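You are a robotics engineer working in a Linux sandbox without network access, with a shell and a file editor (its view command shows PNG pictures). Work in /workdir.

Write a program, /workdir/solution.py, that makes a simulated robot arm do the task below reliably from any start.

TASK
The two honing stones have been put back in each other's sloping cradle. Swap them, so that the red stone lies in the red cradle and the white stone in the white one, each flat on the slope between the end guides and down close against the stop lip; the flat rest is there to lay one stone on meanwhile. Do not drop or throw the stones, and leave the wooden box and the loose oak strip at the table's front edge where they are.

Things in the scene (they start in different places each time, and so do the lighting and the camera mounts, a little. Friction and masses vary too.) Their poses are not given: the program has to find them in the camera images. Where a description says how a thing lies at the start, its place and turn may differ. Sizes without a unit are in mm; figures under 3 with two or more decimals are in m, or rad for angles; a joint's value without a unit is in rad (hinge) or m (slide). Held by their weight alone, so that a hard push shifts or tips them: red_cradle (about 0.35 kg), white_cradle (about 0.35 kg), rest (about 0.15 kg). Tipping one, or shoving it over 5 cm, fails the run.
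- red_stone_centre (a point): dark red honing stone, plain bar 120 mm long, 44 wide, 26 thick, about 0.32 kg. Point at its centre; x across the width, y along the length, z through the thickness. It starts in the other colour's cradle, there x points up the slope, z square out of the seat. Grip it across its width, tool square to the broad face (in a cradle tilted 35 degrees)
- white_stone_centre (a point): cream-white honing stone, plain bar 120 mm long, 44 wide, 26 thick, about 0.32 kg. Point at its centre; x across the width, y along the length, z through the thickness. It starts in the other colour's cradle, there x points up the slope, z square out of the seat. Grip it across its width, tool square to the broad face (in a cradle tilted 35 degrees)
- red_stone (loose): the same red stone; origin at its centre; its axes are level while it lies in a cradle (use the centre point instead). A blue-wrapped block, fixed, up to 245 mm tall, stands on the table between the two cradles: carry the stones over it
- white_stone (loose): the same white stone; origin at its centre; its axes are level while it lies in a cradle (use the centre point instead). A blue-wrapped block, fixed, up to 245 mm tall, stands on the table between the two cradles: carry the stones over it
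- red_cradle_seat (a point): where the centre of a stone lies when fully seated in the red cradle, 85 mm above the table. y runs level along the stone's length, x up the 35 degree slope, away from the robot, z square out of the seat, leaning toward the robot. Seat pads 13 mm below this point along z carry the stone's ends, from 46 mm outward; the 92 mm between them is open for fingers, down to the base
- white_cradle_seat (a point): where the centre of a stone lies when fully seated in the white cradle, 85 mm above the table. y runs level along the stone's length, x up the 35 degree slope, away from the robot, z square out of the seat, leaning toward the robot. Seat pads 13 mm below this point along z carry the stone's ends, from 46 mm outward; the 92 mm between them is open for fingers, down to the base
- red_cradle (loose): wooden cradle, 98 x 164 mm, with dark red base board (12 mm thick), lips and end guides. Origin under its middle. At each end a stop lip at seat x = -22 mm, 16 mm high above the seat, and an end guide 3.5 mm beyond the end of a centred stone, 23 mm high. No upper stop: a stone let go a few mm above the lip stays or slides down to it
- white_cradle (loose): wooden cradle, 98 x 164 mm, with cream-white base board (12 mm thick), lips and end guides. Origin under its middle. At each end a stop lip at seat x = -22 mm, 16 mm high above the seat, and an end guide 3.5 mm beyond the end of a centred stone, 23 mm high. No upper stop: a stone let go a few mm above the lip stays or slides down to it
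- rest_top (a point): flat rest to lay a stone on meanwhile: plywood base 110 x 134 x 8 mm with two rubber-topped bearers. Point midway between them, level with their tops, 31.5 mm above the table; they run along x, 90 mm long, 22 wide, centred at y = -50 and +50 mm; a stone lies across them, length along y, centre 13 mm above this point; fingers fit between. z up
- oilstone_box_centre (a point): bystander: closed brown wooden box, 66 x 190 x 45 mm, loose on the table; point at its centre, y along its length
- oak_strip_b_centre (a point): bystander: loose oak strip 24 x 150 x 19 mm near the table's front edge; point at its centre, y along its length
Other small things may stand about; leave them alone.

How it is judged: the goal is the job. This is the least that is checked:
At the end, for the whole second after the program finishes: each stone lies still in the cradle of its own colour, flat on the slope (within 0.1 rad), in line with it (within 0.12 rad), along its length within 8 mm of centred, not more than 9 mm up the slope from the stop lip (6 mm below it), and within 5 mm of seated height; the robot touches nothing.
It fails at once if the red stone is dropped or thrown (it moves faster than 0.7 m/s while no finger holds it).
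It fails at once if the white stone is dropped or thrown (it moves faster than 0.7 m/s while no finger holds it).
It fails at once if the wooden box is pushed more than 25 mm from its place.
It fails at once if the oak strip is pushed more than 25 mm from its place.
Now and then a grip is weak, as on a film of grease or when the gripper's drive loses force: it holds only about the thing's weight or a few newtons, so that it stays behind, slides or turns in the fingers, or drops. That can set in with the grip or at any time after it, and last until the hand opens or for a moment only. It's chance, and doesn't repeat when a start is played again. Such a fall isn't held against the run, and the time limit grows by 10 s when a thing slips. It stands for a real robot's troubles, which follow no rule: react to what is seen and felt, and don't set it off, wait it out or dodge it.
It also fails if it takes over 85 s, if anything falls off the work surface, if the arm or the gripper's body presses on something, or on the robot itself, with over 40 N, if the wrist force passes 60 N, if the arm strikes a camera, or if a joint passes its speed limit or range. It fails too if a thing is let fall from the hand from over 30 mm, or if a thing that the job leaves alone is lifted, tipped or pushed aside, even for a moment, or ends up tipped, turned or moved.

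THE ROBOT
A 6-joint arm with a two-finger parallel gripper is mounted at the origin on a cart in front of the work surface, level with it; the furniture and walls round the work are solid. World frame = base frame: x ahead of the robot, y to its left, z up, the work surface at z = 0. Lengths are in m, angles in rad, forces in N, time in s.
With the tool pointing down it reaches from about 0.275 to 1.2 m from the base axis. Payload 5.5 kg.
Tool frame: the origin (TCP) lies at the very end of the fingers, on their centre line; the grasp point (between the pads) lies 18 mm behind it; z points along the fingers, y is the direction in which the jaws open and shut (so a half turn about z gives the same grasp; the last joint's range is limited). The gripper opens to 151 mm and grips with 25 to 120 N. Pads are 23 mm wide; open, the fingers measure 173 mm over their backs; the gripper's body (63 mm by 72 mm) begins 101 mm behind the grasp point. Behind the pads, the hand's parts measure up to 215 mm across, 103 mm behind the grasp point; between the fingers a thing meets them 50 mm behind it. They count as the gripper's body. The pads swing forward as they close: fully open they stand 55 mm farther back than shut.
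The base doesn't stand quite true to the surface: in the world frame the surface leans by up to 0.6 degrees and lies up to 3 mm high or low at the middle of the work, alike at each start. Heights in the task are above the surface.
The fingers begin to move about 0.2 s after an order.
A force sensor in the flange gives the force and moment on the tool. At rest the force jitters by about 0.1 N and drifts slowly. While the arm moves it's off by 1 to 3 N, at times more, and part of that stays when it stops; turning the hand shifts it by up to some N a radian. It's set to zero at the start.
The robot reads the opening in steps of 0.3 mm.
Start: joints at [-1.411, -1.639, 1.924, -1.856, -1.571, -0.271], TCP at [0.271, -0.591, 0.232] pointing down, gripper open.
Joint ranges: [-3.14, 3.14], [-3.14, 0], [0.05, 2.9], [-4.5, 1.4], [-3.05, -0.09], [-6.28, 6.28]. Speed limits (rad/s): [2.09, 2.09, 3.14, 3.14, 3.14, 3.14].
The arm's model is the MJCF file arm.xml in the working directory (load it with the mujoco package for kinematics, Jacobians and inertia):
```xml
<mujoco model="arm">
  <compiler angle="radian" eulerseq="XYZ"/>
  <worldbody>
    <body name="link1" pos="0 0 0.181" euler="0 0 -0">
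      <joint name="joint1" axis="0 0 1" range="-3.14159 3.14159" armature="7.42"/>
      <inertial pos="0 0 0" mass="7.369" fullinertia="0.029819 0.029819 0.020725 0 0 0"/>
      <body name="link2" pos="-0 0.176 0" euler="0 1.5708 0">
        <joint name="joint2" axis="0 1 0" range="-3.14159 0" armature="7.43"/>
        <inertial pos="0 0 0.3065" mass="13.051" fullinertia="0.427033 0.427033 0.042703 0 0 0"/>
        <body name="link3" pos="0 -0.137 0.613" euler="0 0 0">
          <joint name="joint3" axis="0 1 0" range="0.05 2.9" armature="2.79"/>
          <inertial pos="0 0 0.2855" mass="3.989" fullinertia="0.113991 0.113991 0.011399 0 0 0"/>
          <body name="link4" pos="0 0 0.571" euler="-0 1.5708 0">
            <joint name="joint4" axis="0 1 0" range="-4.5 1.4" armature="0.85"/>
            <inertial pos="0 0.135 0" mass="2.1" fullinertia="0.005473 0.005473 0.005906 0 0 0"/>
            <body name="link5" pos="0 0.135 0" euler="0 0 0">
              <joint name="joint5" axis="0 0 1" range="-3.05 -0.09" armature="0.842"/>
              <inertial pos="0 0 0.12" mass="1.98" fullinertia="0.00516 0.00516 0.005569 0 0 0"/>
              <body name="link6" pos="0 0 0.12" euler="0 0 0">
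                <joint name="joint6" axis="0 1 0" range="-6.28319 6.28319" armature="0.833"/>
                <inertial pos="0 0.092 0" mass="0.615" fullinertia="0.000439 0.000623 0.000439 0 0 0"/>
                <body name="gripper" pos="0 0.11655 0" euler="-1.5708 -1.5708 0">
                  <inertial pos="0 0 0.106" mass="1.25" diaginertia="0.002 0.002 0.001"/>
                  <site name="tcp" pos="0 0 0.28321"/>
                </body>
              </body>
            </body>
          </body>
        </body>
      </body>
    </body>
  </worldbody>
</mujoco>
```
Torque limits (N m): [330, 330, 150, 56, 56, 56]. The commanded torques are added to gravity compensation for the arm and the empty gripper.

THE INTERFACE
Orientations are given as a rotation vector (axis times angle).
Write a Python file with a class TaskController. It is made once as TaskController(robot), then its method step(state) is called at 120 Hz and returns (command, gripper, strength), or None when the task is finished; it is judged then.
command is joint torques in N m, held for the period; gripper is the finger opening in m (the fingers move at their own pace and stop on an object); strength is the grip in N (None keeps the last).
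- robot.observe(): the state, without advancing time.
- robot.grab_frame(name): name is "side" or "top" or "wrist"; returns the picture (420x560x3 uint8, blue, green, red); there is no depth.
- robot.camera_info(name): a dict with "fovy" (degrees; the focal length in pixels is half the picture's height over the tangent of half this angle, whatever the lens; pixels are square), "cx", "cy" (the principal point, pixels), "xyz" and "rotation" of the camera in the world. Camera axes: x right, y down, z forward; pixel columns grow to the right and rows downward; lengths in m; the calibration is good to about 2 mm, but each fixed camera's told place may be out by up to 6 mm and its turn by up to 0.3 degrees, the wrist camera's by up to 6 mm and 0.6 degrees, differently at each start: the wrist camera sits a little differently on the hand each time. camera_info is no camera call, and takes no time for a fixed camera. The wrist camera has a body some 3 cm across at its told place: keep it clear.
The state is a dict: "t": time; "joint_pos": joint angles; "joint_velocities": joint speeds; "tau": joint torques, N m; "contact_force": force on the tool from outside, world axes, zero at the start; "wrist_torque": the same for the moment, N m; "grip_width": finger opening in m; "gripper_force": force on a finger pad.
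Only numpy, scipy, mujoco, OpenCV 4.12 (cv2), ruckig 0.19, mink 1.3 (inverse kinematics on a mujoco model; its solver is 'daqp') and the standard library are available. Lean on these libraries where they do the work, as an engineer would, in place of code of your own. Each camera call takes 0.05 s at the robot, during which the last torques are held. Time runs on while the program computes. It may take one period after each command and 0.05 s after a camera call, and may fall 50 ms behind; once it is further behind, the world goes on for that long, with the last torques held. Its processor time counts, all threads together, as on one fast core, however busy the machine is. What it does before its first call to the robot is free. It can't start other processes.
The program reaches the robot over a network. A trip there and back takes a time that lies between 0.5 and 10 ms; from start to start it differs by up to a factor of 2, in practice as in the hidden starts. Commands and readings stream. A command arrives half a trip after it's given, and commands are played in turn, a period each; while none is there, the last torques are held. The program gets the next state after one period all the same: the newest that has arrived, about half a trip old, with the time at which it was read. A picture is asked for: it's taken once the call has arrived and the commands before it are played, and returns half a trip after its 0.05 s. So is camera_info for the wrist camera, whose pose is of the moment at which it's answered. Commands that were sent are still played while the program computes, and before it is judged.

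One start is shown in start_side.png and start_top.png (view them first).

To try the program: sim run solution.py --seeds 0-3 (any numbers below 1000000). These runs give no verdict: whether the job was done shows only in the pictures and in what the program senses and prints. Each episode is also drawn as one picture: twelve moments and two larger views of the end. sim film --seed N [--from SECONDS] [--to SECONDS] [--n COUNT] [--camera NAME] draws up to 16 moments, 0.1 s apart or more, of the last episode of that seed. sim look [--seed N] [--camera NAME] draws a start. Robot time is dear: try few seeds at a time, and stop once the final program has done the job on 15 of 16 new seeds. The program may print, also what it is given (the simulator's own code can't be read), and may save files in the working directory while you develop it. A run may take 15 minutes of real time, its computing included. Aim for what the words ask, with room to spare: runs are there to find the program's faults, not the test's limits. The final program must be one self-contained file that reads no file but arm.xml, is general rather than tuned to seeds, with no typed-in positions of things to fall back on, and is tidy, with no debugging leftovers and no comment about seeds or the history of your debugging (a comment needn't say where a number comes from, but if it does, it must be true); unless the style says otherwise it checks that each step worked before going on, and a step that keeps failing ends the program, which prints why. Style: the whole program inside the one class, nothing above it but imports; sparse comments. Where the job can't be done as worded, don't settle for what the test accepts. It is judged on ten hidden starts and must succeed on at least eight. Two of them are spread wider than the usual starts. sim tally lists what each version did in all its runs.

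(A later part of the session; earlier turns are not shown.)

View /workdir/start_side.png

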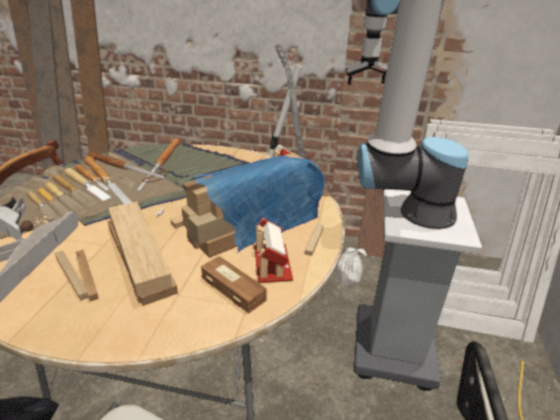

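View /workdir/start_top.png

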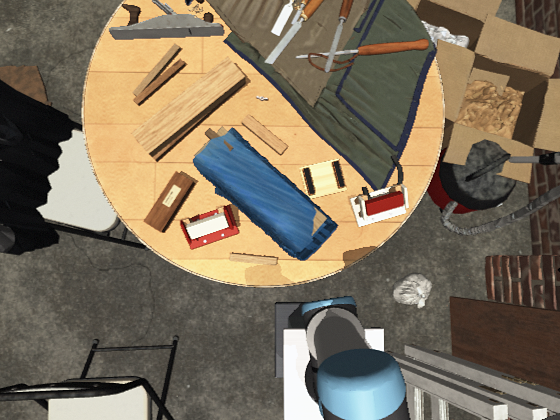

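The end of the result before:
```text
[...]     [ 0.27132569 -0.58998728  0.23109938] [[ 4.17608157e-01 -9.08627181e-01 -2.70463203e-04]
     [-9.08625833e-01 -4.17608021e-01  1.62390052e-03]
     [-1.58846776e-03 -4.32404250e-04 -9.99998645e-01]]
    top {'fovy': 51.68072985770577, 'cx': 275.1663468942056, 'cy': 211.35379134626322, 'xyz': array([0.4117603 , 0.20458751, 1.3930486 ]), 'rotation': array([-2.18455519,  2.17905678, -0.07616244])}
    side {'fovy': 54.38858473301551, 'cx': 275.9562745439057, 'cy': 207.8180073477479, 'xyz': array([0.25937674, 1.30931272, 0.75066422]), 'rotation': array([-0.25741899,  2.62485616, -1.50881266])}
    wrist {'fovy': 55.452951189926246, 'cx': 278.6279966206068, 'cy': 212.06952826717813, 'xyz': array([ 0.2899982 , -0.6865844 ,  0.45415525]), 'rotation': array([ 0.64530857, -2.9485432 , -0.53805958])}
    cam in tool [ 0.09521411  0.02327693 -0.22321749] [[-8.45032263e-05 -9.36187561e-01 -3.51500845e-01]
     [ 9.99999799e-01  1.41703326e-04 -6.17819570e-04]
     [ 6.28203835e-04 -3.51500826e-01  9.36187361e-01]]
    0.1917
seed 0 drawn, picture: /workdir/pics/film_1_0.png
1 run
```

```bash
cd /workdir; cat > k.py <<'E'
import numpy as np, mujoco, pickle
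from scipy.spatial.transform import Rotation as Ro
o=pickle.load(open('d/p0.pkl','rb'))
def bp(i,u,v,z):
    f=210/np.tan(np.radians(i['fovy'])/2); R=Ro.from_rotvec(i['rotation']).as_matrix()
    r=R@[(u-i['cx'])/f,(v-i['cy'])/f,1]; return i['xyz']+r*(z-i['xyz'][2])/r[2]
i=o['top'][0]
for n,u,v,z in [('R',385,205,.09),('L',214,232,.09),('rest',335,163,.03),('blk',345,222,.2),('blk',315,257,.2),('blk',240,120,.2),('blk',200,157,.2),('edge',275,284,0),('edge',459,100,0),('edge',88,100,0),('R8',355,230,.09)]: print(n,bp(i,u,v,z).round(3))
import cv2
cv2.imwrite('m.png',cv2.resize(o['top'][1][100:300,130:450],None,fx=4,fy=4,interpolation=cv2.INTER_CUBIC))
E
python k.py
```

View /workdir/m.png

```text
R [ 0.528 -0.121  0.09 ]
L [0.446 0.394 0.09 ]
rest [0.667 0.021 0.03 ]
blk [0.471 0.017 0.2  ]
blk [0.375 0.1   0.2  ]
blk [0.757 0.309 0.2  ]
blk [0.651 0.419 0.2  ]
edge [0.283 0.21  0.   ]
edge [ 0.882 -0.391  0.   ]
edge [0.881 0.827 0.   ]
R8 [ 0.453 -0.03   0.09 ]
```

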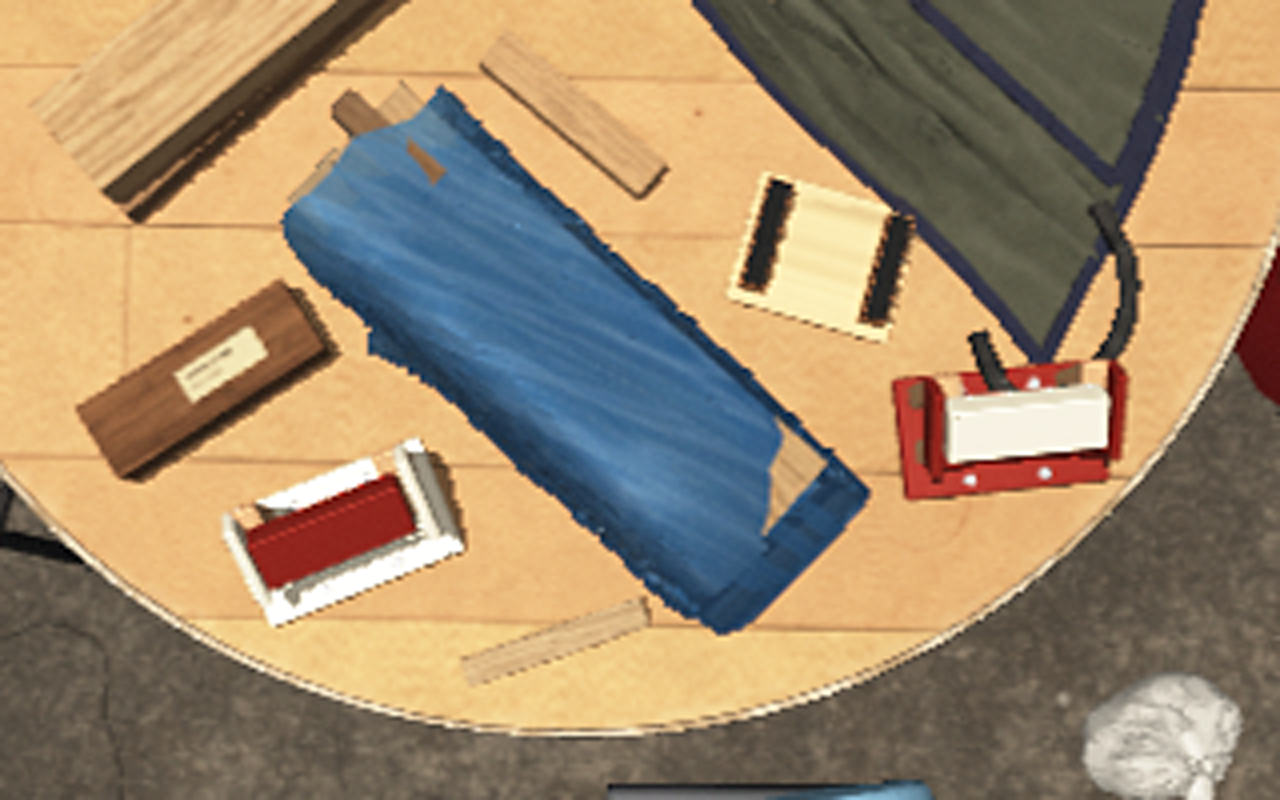

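```bash
cd /workdir; cat > base.py <<'E'
import numpy as np, mujoco, cv2, pickle, time, mink, ruckig
from scipy.spatial.transform import Rotation as Ro
from scipy.interpolate import CubicSpline
class Base:
    DT=1/120
    def __init__(s, robot):
        s.r=robot; s.m=mujoco.MjModel.from_xml_path('arm.xml'); s.d=mujoco.MjData(s.m)
        s.cfg=mink.Configuration(s.m); s.task=mink.FrameTask('tcp','site',1.,.5,lm_damping=1e-4); s.lim=[mink.ConfigurationLimit(s.m)]
        s.gen=None; s.I=np.zeros(6); s.w=.15; s.f=60; s.log=[]; s.shots=[]; s.M=np.zeros((6,6))
    def fk(s,q):
        s.d.qpos[:]=q; mujoco.mj_kinematics(s.m,s.d); T=np.eye(4); T[:3,:3]=s.d.site_xmat[0].reshape(3,3); T[:3,3]=s.d.site_xpos[0]; return T
    def ik(s,T,q):
        s.cfg.update(q); s.task.set_target(mink.SE3.from_matrix(T))
        for _ in range(40):
            v=mink.solve_ik(s.cfg,[s.task],1.,'daqp',limits=s.lim); s.cfg.integrate_inplace(v,1.)
            if np.abs(v).max()<1e-4: break
        assert np.abs(s.fk(s.cfg.q)-T).max()<1e-3
        return s.cfg.q.copy()
    def move(s,T,v=.8):
        q1=s.ik(T,s.q); print(q1.round(2))
        i=ruckig.InputParameter(6); i.current_position=list(s.q); i.target_position=list(q1); i.max_velocity=[v]*6; i.max_acceleration=[2.]*6; i.max_jerk=[10.]*6; i.synchronization=ruckig.Synchronization.Phase
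        tr=ruckig.Trajectory(6); ruckig.Ruckig(6).calculate(i,tr); t=0
        while t<tr.duration:
            t+=s.DT; s.q,s.qd,s.qdd=map(np.array,tr.at_time(min(t,tr.duration))); yield
        s.qd=np.zeros(6); s.qdd=np.zeros(6)
    def wait(s,t):
        for _ in range(int(t/s.DT)): yield
    def shot(s,name,cam='wrist'):
        im=s.r.grab_frame(cam); i=s.r.camera_info(cam); st=s.r.observe()
        s.shots.append(dict(name=name,im=im,info=i,q=st['joint_pos'],T=s.fk(st['joint_pos']),t=st['t'],w=st['grip_width']))
    def step(s,st):
        s.st=st
        if s.gen is None:
            s.q=st['joint_pos'].copy(); s.qd=np.zeros(6); s.qdd=np.zeros(6); s.gen=s.job()
        try: next(s.gen)
        except StopIteration:
            pickle.dump((s.shots,s.log),open(s.OUT,'wb')); return None
        q,qd=st['joint_pos'],st['joint_velocities']
        s.d.qpos[:]=q; s.d.qvel[:]=0; mujoco.mj_forward(s.m,s.d); g=s.d.qfrc_bias.copy()
        s.d.qvel[:]=s.qd; mujoco.mj_forward(s.m,s.d); c=s.d.qfrc_bias-g; mujoco.mj_fullM(s.m,s.d,s.M) if mujoco.__version__>='3.9' or len(mujoco.__version__.split('.')[1])>1 else mujoco.mj_fullM(s.m,s.M,s.d.qM)
        e=s.q-q-s.qd*.015; w=20
        s.I+=s.M@(e*w**3*.2*s.DT)
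        tau=s.M@(s.qdd+w*w*e+1.6*w*(s.qd-qd))+c+s.I
        s.log.append(np.r_[st['t'],q,qd,s.q,s.qd,s.qdd,tau,s.M@s.qdd+c,st['contact_force'],st['wrist_torque'],st['grip_width'],st['gripper_force'],st['tau']-g])
        return tau,s.w,s.f
def pose(p,yaw,tilt,back=0,off=(0,0)):
    R=Ro.from_euler('ZY',[yaw,-tilt],degrees=True).as_matrix()
    T=np.eye(4); T[:3,:3]=R@np.array([[0,-1,0],[-1,0,0],[0,0,-1.]]); T[:3,3]=np.array(p)+R@[off[0],off[1],back]; return T
E
python -c "
import mujoco,mink;print(mujoco.__version__, mujoco.mj_fullM.__doc__)
from base import *
b=Base(None);q=np.array([-1.411, -1.639, 1.924, -1.856, -1.571, -0.271])
for p,y in [((.53,-.121,.085),4),((.45,-.03,.085),25),((.45,-.03,.085),-5),((.446,.394,.085),22),((.42,.35,.085),10)]:
  for bk in (0,.1,.2):
    t=time.time()
    try: qq=b.ik(pose(p,y,35,bk),q); print(p,bk,qq.round(2),b.d.xpos[4:7].round(2).tolist(),time.time()-t)
    except AssertionError: print(p,bk,'fail')
"
```

```text
3.10.0 mj_fullM(m: mujoco._structs.MjModel, d: mujoco._structs.MjData, dst: typing.Annotated[numpy.typing.NDArray[numpy.float64], "[m, n]", "flags.writeable", "flags.c_contiguous"]) -> None

Convert sparse inertia matrix into full (i.e. dense) matrix.

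(0.53, -0.121, 0.085) 0 [-0.98 -2.05  2.71 -2.57 -1.05  0.61] [[0.13, -0.12, 0.37], [0.24, -0.04, 0.37], [0.3, -0.14, 0.41]] 0.0017614364624023438
(0.53, -0.121, 0.085) 0.1 [-1.19 -2.4   2.62 -2.   -0.99  0.37] [[0.08, -0.08, 0.47], [0.2, -0.03, 0.47], [0.24, -0.14, 0.49]] 0.0006096363067626953
(0.53, -0.121, 0.085) 0.2 [-1.49 -2.6   2.46 -1.44 -0.96  0.02] [[0.04, -0.04, 0.58], [0.18, -0.03, 0.58], [0.19, -0.14, 0.58]] 0.0005061626434326172
(0.45, -0.03, 0.085) 0 [-1.17 -2.4   2.72 -1.87 -0.96 -0.05] [[0.07, -0.07, 0.42], [0.2, -0.02, 0.42], [0.24, -0.13, 0.41]] 0.00044989585876464844
(0.45, -0.03, 0.085) 0.1 [-1.47 -2.58  2.56 -1.32 -1.   -0.4 ] [[0.04, -0.05, 0.52], [0.18, -0.03, 0.52], [0.19, -0.15, 0.49]] 0.00046133995056152344
(0.45, -0.03, 0.085) 0.2 [-1.8  -2.6   2.38 -0.94 -1.1  -0.76] [[0.03, -0.04, 0.62], [0.16, -0.07, 0.62], [0.14, -0.18, 0.58]] 0.0004715919494628906
(0.45, -0.03, 0.085) 0 [-0.95 -2.61  2.84 -2.23 -1.12  0.81] [[0.05, -0.0, 0.36], [0.16, 0.08, 0.36], [0.22, -0.01, 0.41]] 0.0005035400390625
(0.45, -0.03, 0.085) 0.1 fail
(0.45, -0.03, 0.085) 0.2 fail
(0.446, 0.394, 0.085) 0 [ 0.46 -1.77  2.64 -3.06 -1.61  1.63] [[0.2, 0.14, 0.34], [0.15, 0.26, 0.34], [0.23, 0.31, 0.41]] 0.0005309581756591797
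(0.446, 0.394, 0.085) 0.1 [ 0.47 -2.08  2.61 -2.71 -1.62  1.64] [[0.15, 0.12, 0.43], [0.09, 0.24, 0.43], [0.18, 0.29, 0.49]] 0.0004761219024658203
(0.446, 0.394, 0.085) 0.2 fail
(0.42, 0.35, 0.085) 0 [ 0.52 -1.83  2.68 -3.   -1.76  1.85] [[0.17, 0.14, 0.35], [0.11, 0.26, 0.35], [0.19, 0.31, 0.41]] 0.0004899501800537109
(0.42, 0.35, 0.085) 0.1 [ 0.59 -2.12  2.62 -2.64 -1.8   1.91] [[0.13, 0.13, 0.43], [0.05, 0.24, 0.43], [0.14, 0.3, 0.49]] 0.0005450248718261719
(0.42, 0.35, 0.085) 0.2 fail
```

```bash
cd /workdir; sed -i "s/mujoco.mj_fullM(s.m,s.d,s.M) if.*/mujoco.mj_fullM(s.m,s.d,s.M)/" base.py; cat base.py > p1.py; cat >> p1.py <<'E'
class TaskController(Base):
    OUT='d/p1.pkl'
    def look(s,n,T):
        yield from s.move(T); yield from s.wait(.6); s.shot(n); yield from s.wait(.1)
    def job(s):
        s.shot('top','top'); s.shot('side','side'); s.w=.09
        T=s.fk(s.q); T[2,3]=.33; yield from s.move(T)
        R=(.528,-.121,.085); L=(.446,.394,.085); S=(.667,.021,.03)
        yield from s.look('R0',pose(R,4,0,.24))
        yield from s.look('R1',pose(R,4,0,.12))
        yield from s.look('R2',pose(R,4,35,.12))
        yield from s.look('R3',pose(R,4,35,.06))
        yield from s.move(pose(R,4,10,.24))
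        yield from s.look('S0',pose(S,-14,0,.29))
        yield from s.look('S1',pose(S,-14,0,.12))
        yield from s.move(pose(S,-14,0,.29))
        yield from s.look('L0',pose(L,22,0,.24))
        yield from s.look('L1',pose(L,22,20,.15))
        yield from s.look('L2',pose(L,22,35,.09))
        s.w=.044; yield from s.wait(1.); s.shot('w44')
        s.w=.0; yield from s.wait(1.); s.shot('w0')
E
sim run p1.py --seeds 0
cat > v.py <<'E'
import pickle,sys,cv2,numpy as np
sh,log=pickle.load(open(sys.argv[1],'rb'))
I=[]
for s in sh:
    im=s['im'].copy(); cv2.putText(im,s['name'],(5,20),0,.7,(0,255,0),2); I.append(im)
while len(I)%3: I.append(I[0]*0)
cv2.imwrite('m.png',np.vstack([np.hstack(I[r:r+3]) for r in range(0,len(I),3)]))
E
python v.py d/p1.pkl
```

View /workdir/m.png

```text
seed 0: stopped at 16.17 s: the force at the wrist passed 60 N (16.17 s)
  peaks (forces smoothed over 0.04 s; joint_speed as a share of its limit): {'wrist_N': 61.09, 'joint_speed': 0.39}
  printed:
    [-1.41 -1.67  1.78 -1.68 -1.57 -0.27]
    [-0.55 -1.86  1.94 -1.65 -1.57  0.95]
    [-0.55 -1.82  2.12 -1.87 -1.57  0.95]
    [-1.25 -2.46  2.6  -1.88 -0.98  0.3 ]
    [-1.1  -2.29  2.67 -2.22 -1.01  0.47]
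    [-0.71 -2.06  2.1  -1.73 -1.45  0.8 ]
    [-0.23 -1.64  1.77 -1.7  -1.57  1.58]
    [-0.23 -1.56  2.   -2.01 -1.57  1.58]
    [-0.23 -1.64  1.77 -1.7  -1.57  1.58]
    [ 0.43 -1.77  1.87 -1.67 -1.57  1.61]
seed 0 drawn, picture: /workdir/pics/film_2_0.png
1 run
Traceback (most recent call last):
  File "/workdir/v.py", line 2, in <module>
    sh,log=pickle.load(open(sys.argv[1],'rb'))
                       ~~~~^^^^^^^^^^^^^^^^^^
FileNotFoundError: [Errno 2] No such file or directory: 'd/p1.pkl'
```

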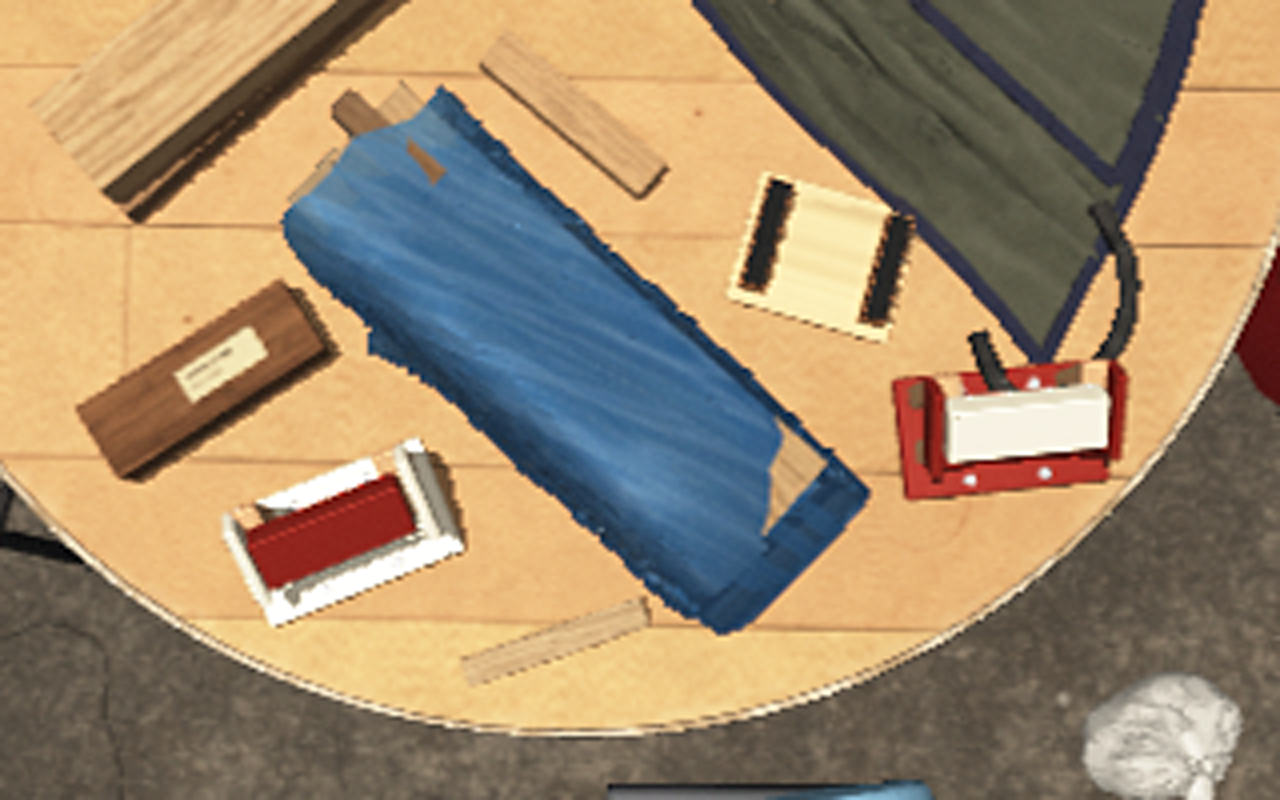

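```bash
cd /workdir; sim film --seed 0 --from 14.9 --to 16.2 --n 6 --camera side
```

View /workdir/pics/film_2_0.png

```text
picture: /workdir/pics/part_0_0.png
```

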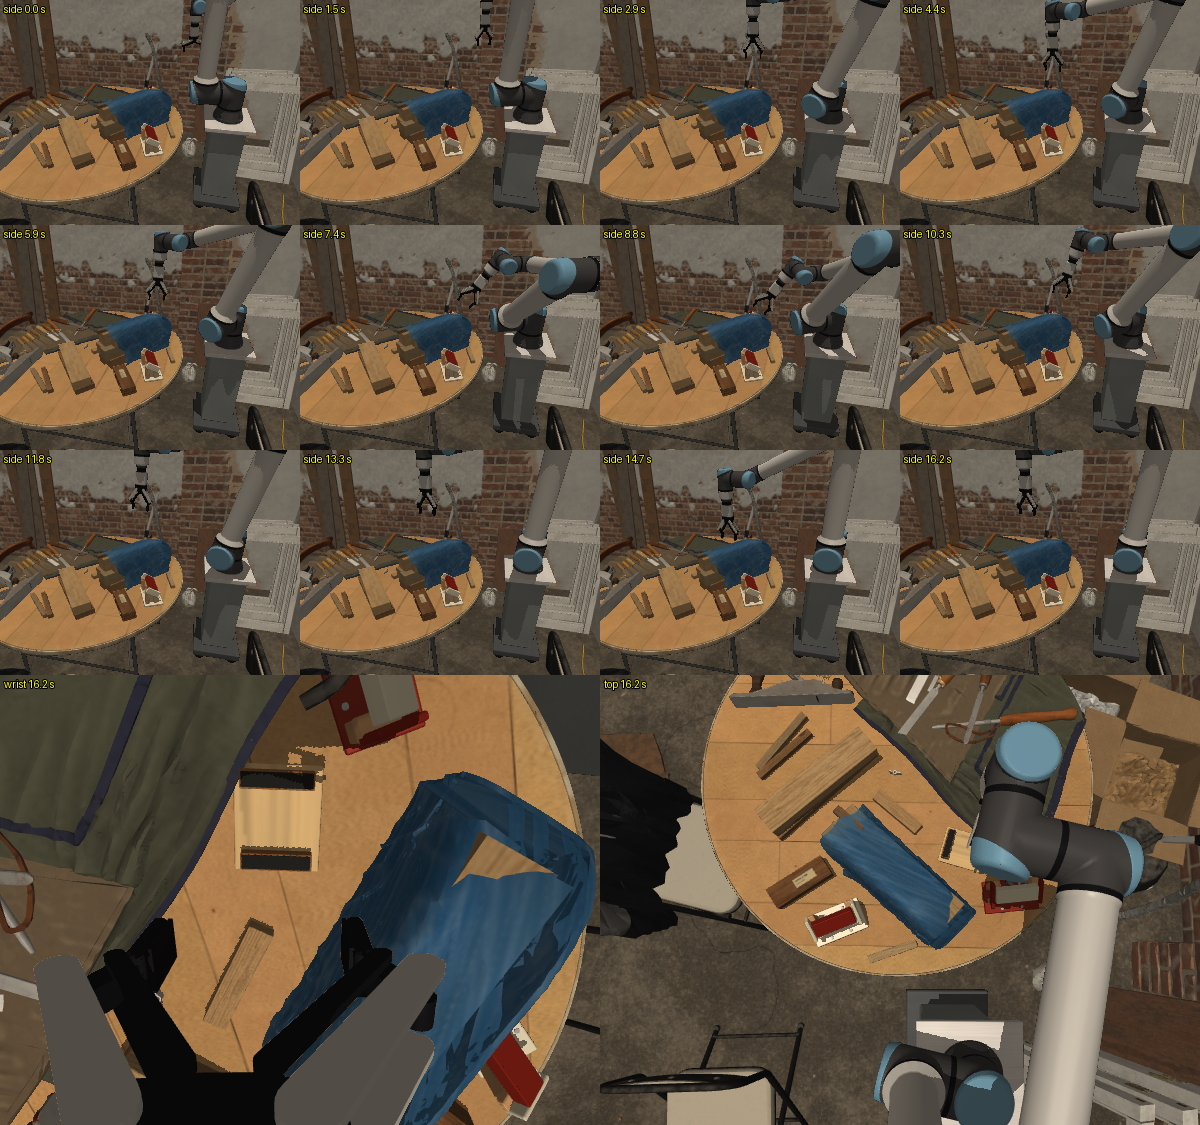

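View /workdir/pics/part_0_0.png

```bash
cd /workdir; python -c "import matplotlib; print(matplotlib.__version__)"; python - <<'E'
from base import *
b=Base(None); np.set_printoptions(precision=2,suppress=True)
for q in ([-0.23,-1.64,1.77,-1.7,-1.57,1.58],[-1.1,-2.29,2.67,-2.22,-1.01,.47]):
    b.d.qpos[:]=q; mujoco.mj_forward(b.m,b.d); mujoco.mj_fullM(b.m,b.d,b.M); print(b.M)
E
```

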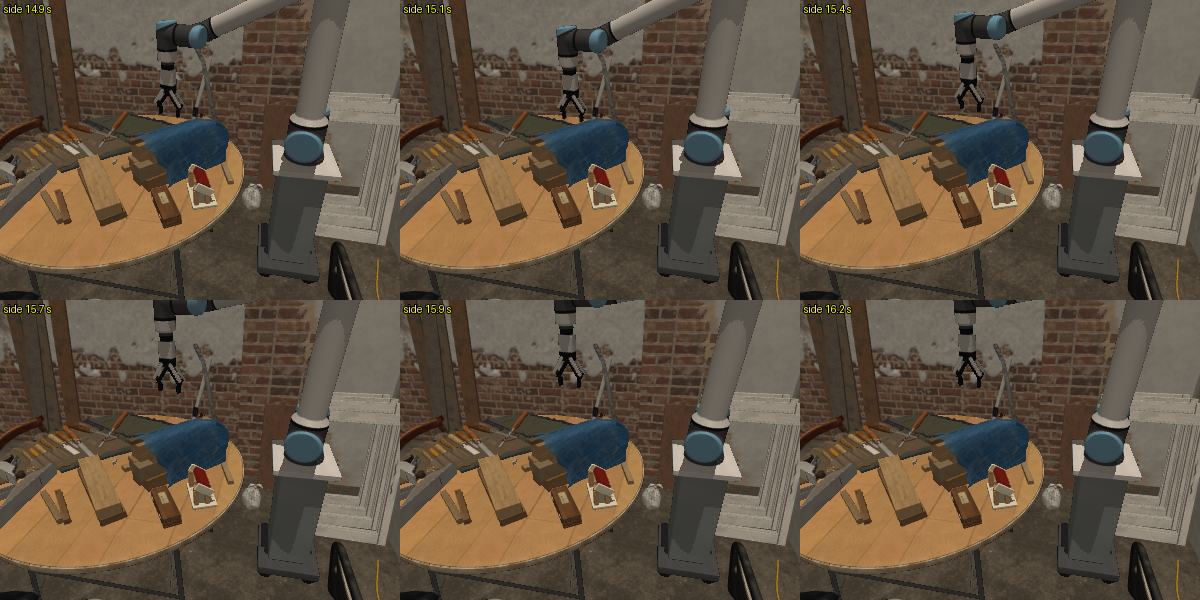

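```text
[[10.61 -1.29  0.14  0.06  0.22 -0.  ]
 [-1.29 14.35  2.31  0.2  -0.    0.  ]
 [ 0.14  2.31  5.87  0.42 -0.    0.  ]
 [ 0.06  0.2   0.42  0.99 -0.    0.  ]
 [ 0.22 -0.   -0.   -0.    0.92  0.  ]
 [-0.    0.    0.    0.    0.    0.83]]
[[ 9.34 -0.84  0.32  0.05  0.1  -0.  ]
 [-0.84 10.41  0.35  0.14 -0.05  0.  ]
 [ 0.32  0.35  5.9   0.42 -0.1   0.  ]
 [ 0.05  0.14  0.42  0.97 -0.02  0.  ]
 [ 0.1  -0.05 -0.1  -0.02  0.92  0.  ]
 [-0.    0.    0.    0.    0.    0.83]]
Traceback (most recent call last):
  File "<string>", line 1, in <module>
    import matplotlib; print(matplotlib.__version__)
    ^^^^^^^^^^^^^^^^^
ModuleNotFoundError: No module named 'matplotlib'
```

```bash
cd /workdir; python - <<'E'
s=open('base.py').read()
s=s.replace("w=20","w=14").replace("        return tau,s.w,s.f","        s.fl.write(s.log[-1].tobytes()); s.fl.flush()\n        return tau,s.w,s.f").replace("s.gen=None; s.I","s.fl=open(s.OUT+'.log','wb') if robot else None; s.gen=None; s.I")
s=s.replace("t=st['t'],w=st['grip_width']))","t=st['t'],w=st['grip_width'])); pickle.dump((s.shots,[]),open(s.OUT,'wb'))")
p=open('p1.py').read(); open('base.py','w').write(s); open('p1.py','w').write(s+p[p.index('class TaskController'):])
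E
sim run p1.py --seeds 0; python v.py d/p1.pkl
cat > plot.py <<'E'
import numpy as np, cv2
def plot(t,series,fn='m2.png',W=1500,H=190):
    out=[]; C=[(0,0,220),(0,160,0),(220,0,0),(0,160,200),(200,0,200),(160,160,0),(0,0,0)]
    for n,y in series:
        y=np.asarray(y).reshape(len(t),-1); im=np.full((H,W,3),255,np.uint8); lo,hi=y.min(),y.max()+1e-9
        X=(t-t[0])/(t[-1]-t[0])*(W-1)
        for k in range(int(t[0])+1,int(t[-1])+1):
            x=int((k-t[0])/(t[-1]-t[0])*(W-1)); cv2.line(im,(x,0),(x,H),(230,230,230)); cv2.putText(im,str(k),(x,H-3),0,.35,(0,0,0))
        y0=int((hi)/(hi-lo)*(H-10)+5); cv2.line(im,(0,y0),(W,y0),(200,200,200))
        for j in range(y.shape[1]): cv2.polylines(im,[np.c_[X,(hi-y[:,j])/(hi-lo)*(H-10)+5].astype(np.int32)],False,C[j%7])
        cv2.putText(im,f'{n} [{lo:.4g},{hi:.4g}]',(5,14),0,.5,(0,0,0)); im[-1]=0; out.append(im)
    cv2.imwrite(fn,np.vstack(out))
E
python - <<'E'
from plot import *
L=np.fromfile('d/p1.pkl.log').reshape(-1,57); t=L[:,0]
plot(t,[('err',L[:,13:19]-L[:,1:7]),('qd',L[:,7:13]),('tau-ff',L[:,31:37]-L[:,37:43]),('F',L[:,43:46]),('Mom',L[:,46:49]),('dt',np.r_[0,np.diff(t)]),('w',L[:,49])])
E
```

View /workdir/m2.png

View /workdir/m.png

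```text
seed 0: ran (25.73 s)
  peaks (forces smoothed over 0.04 s; joint_speed as a share of its limit): {'wrist_N': 2.52, 'joint_speed': 0.39}
  printed:
    [-1.41 -1.67  1.78 -1.68 -1.57 -0.27]
    [-0.55 -1.86  1.94 -1.65 -1.57  0.95]
    [-0.55 -1.82  2.12 -1.87 -1.57  0.95]
    [-1.25 -2.46  2.6  -1.88 -0.98  0.3 ]
    [-1.1  -2.29  2.67 -2.22 -1.01  0.47]
    [-0.71 -2.06  2.1  -1.73 -1.45  0.8 ]
    [-0.23 -1.64  1.77 -1.7  -1.57  1.58]
    [-0.23 -1.56  2.   -2.01 -1.57  1.58]
    [-0.23 -1.64  1.77 -1.7  -1.57  1.58]
    [ 0.43 -1.77  1.87 -1.67 -1.57  1.61]
    [ 0.45 -2.03  2.33 -2.22 -1.59  1.63]
    [ 0.47 -2.05  2.62 -2.75 -1.62  1.64]
seed 0 drawn, picture: /workdir/pics/film_3_0.png
1 run
```

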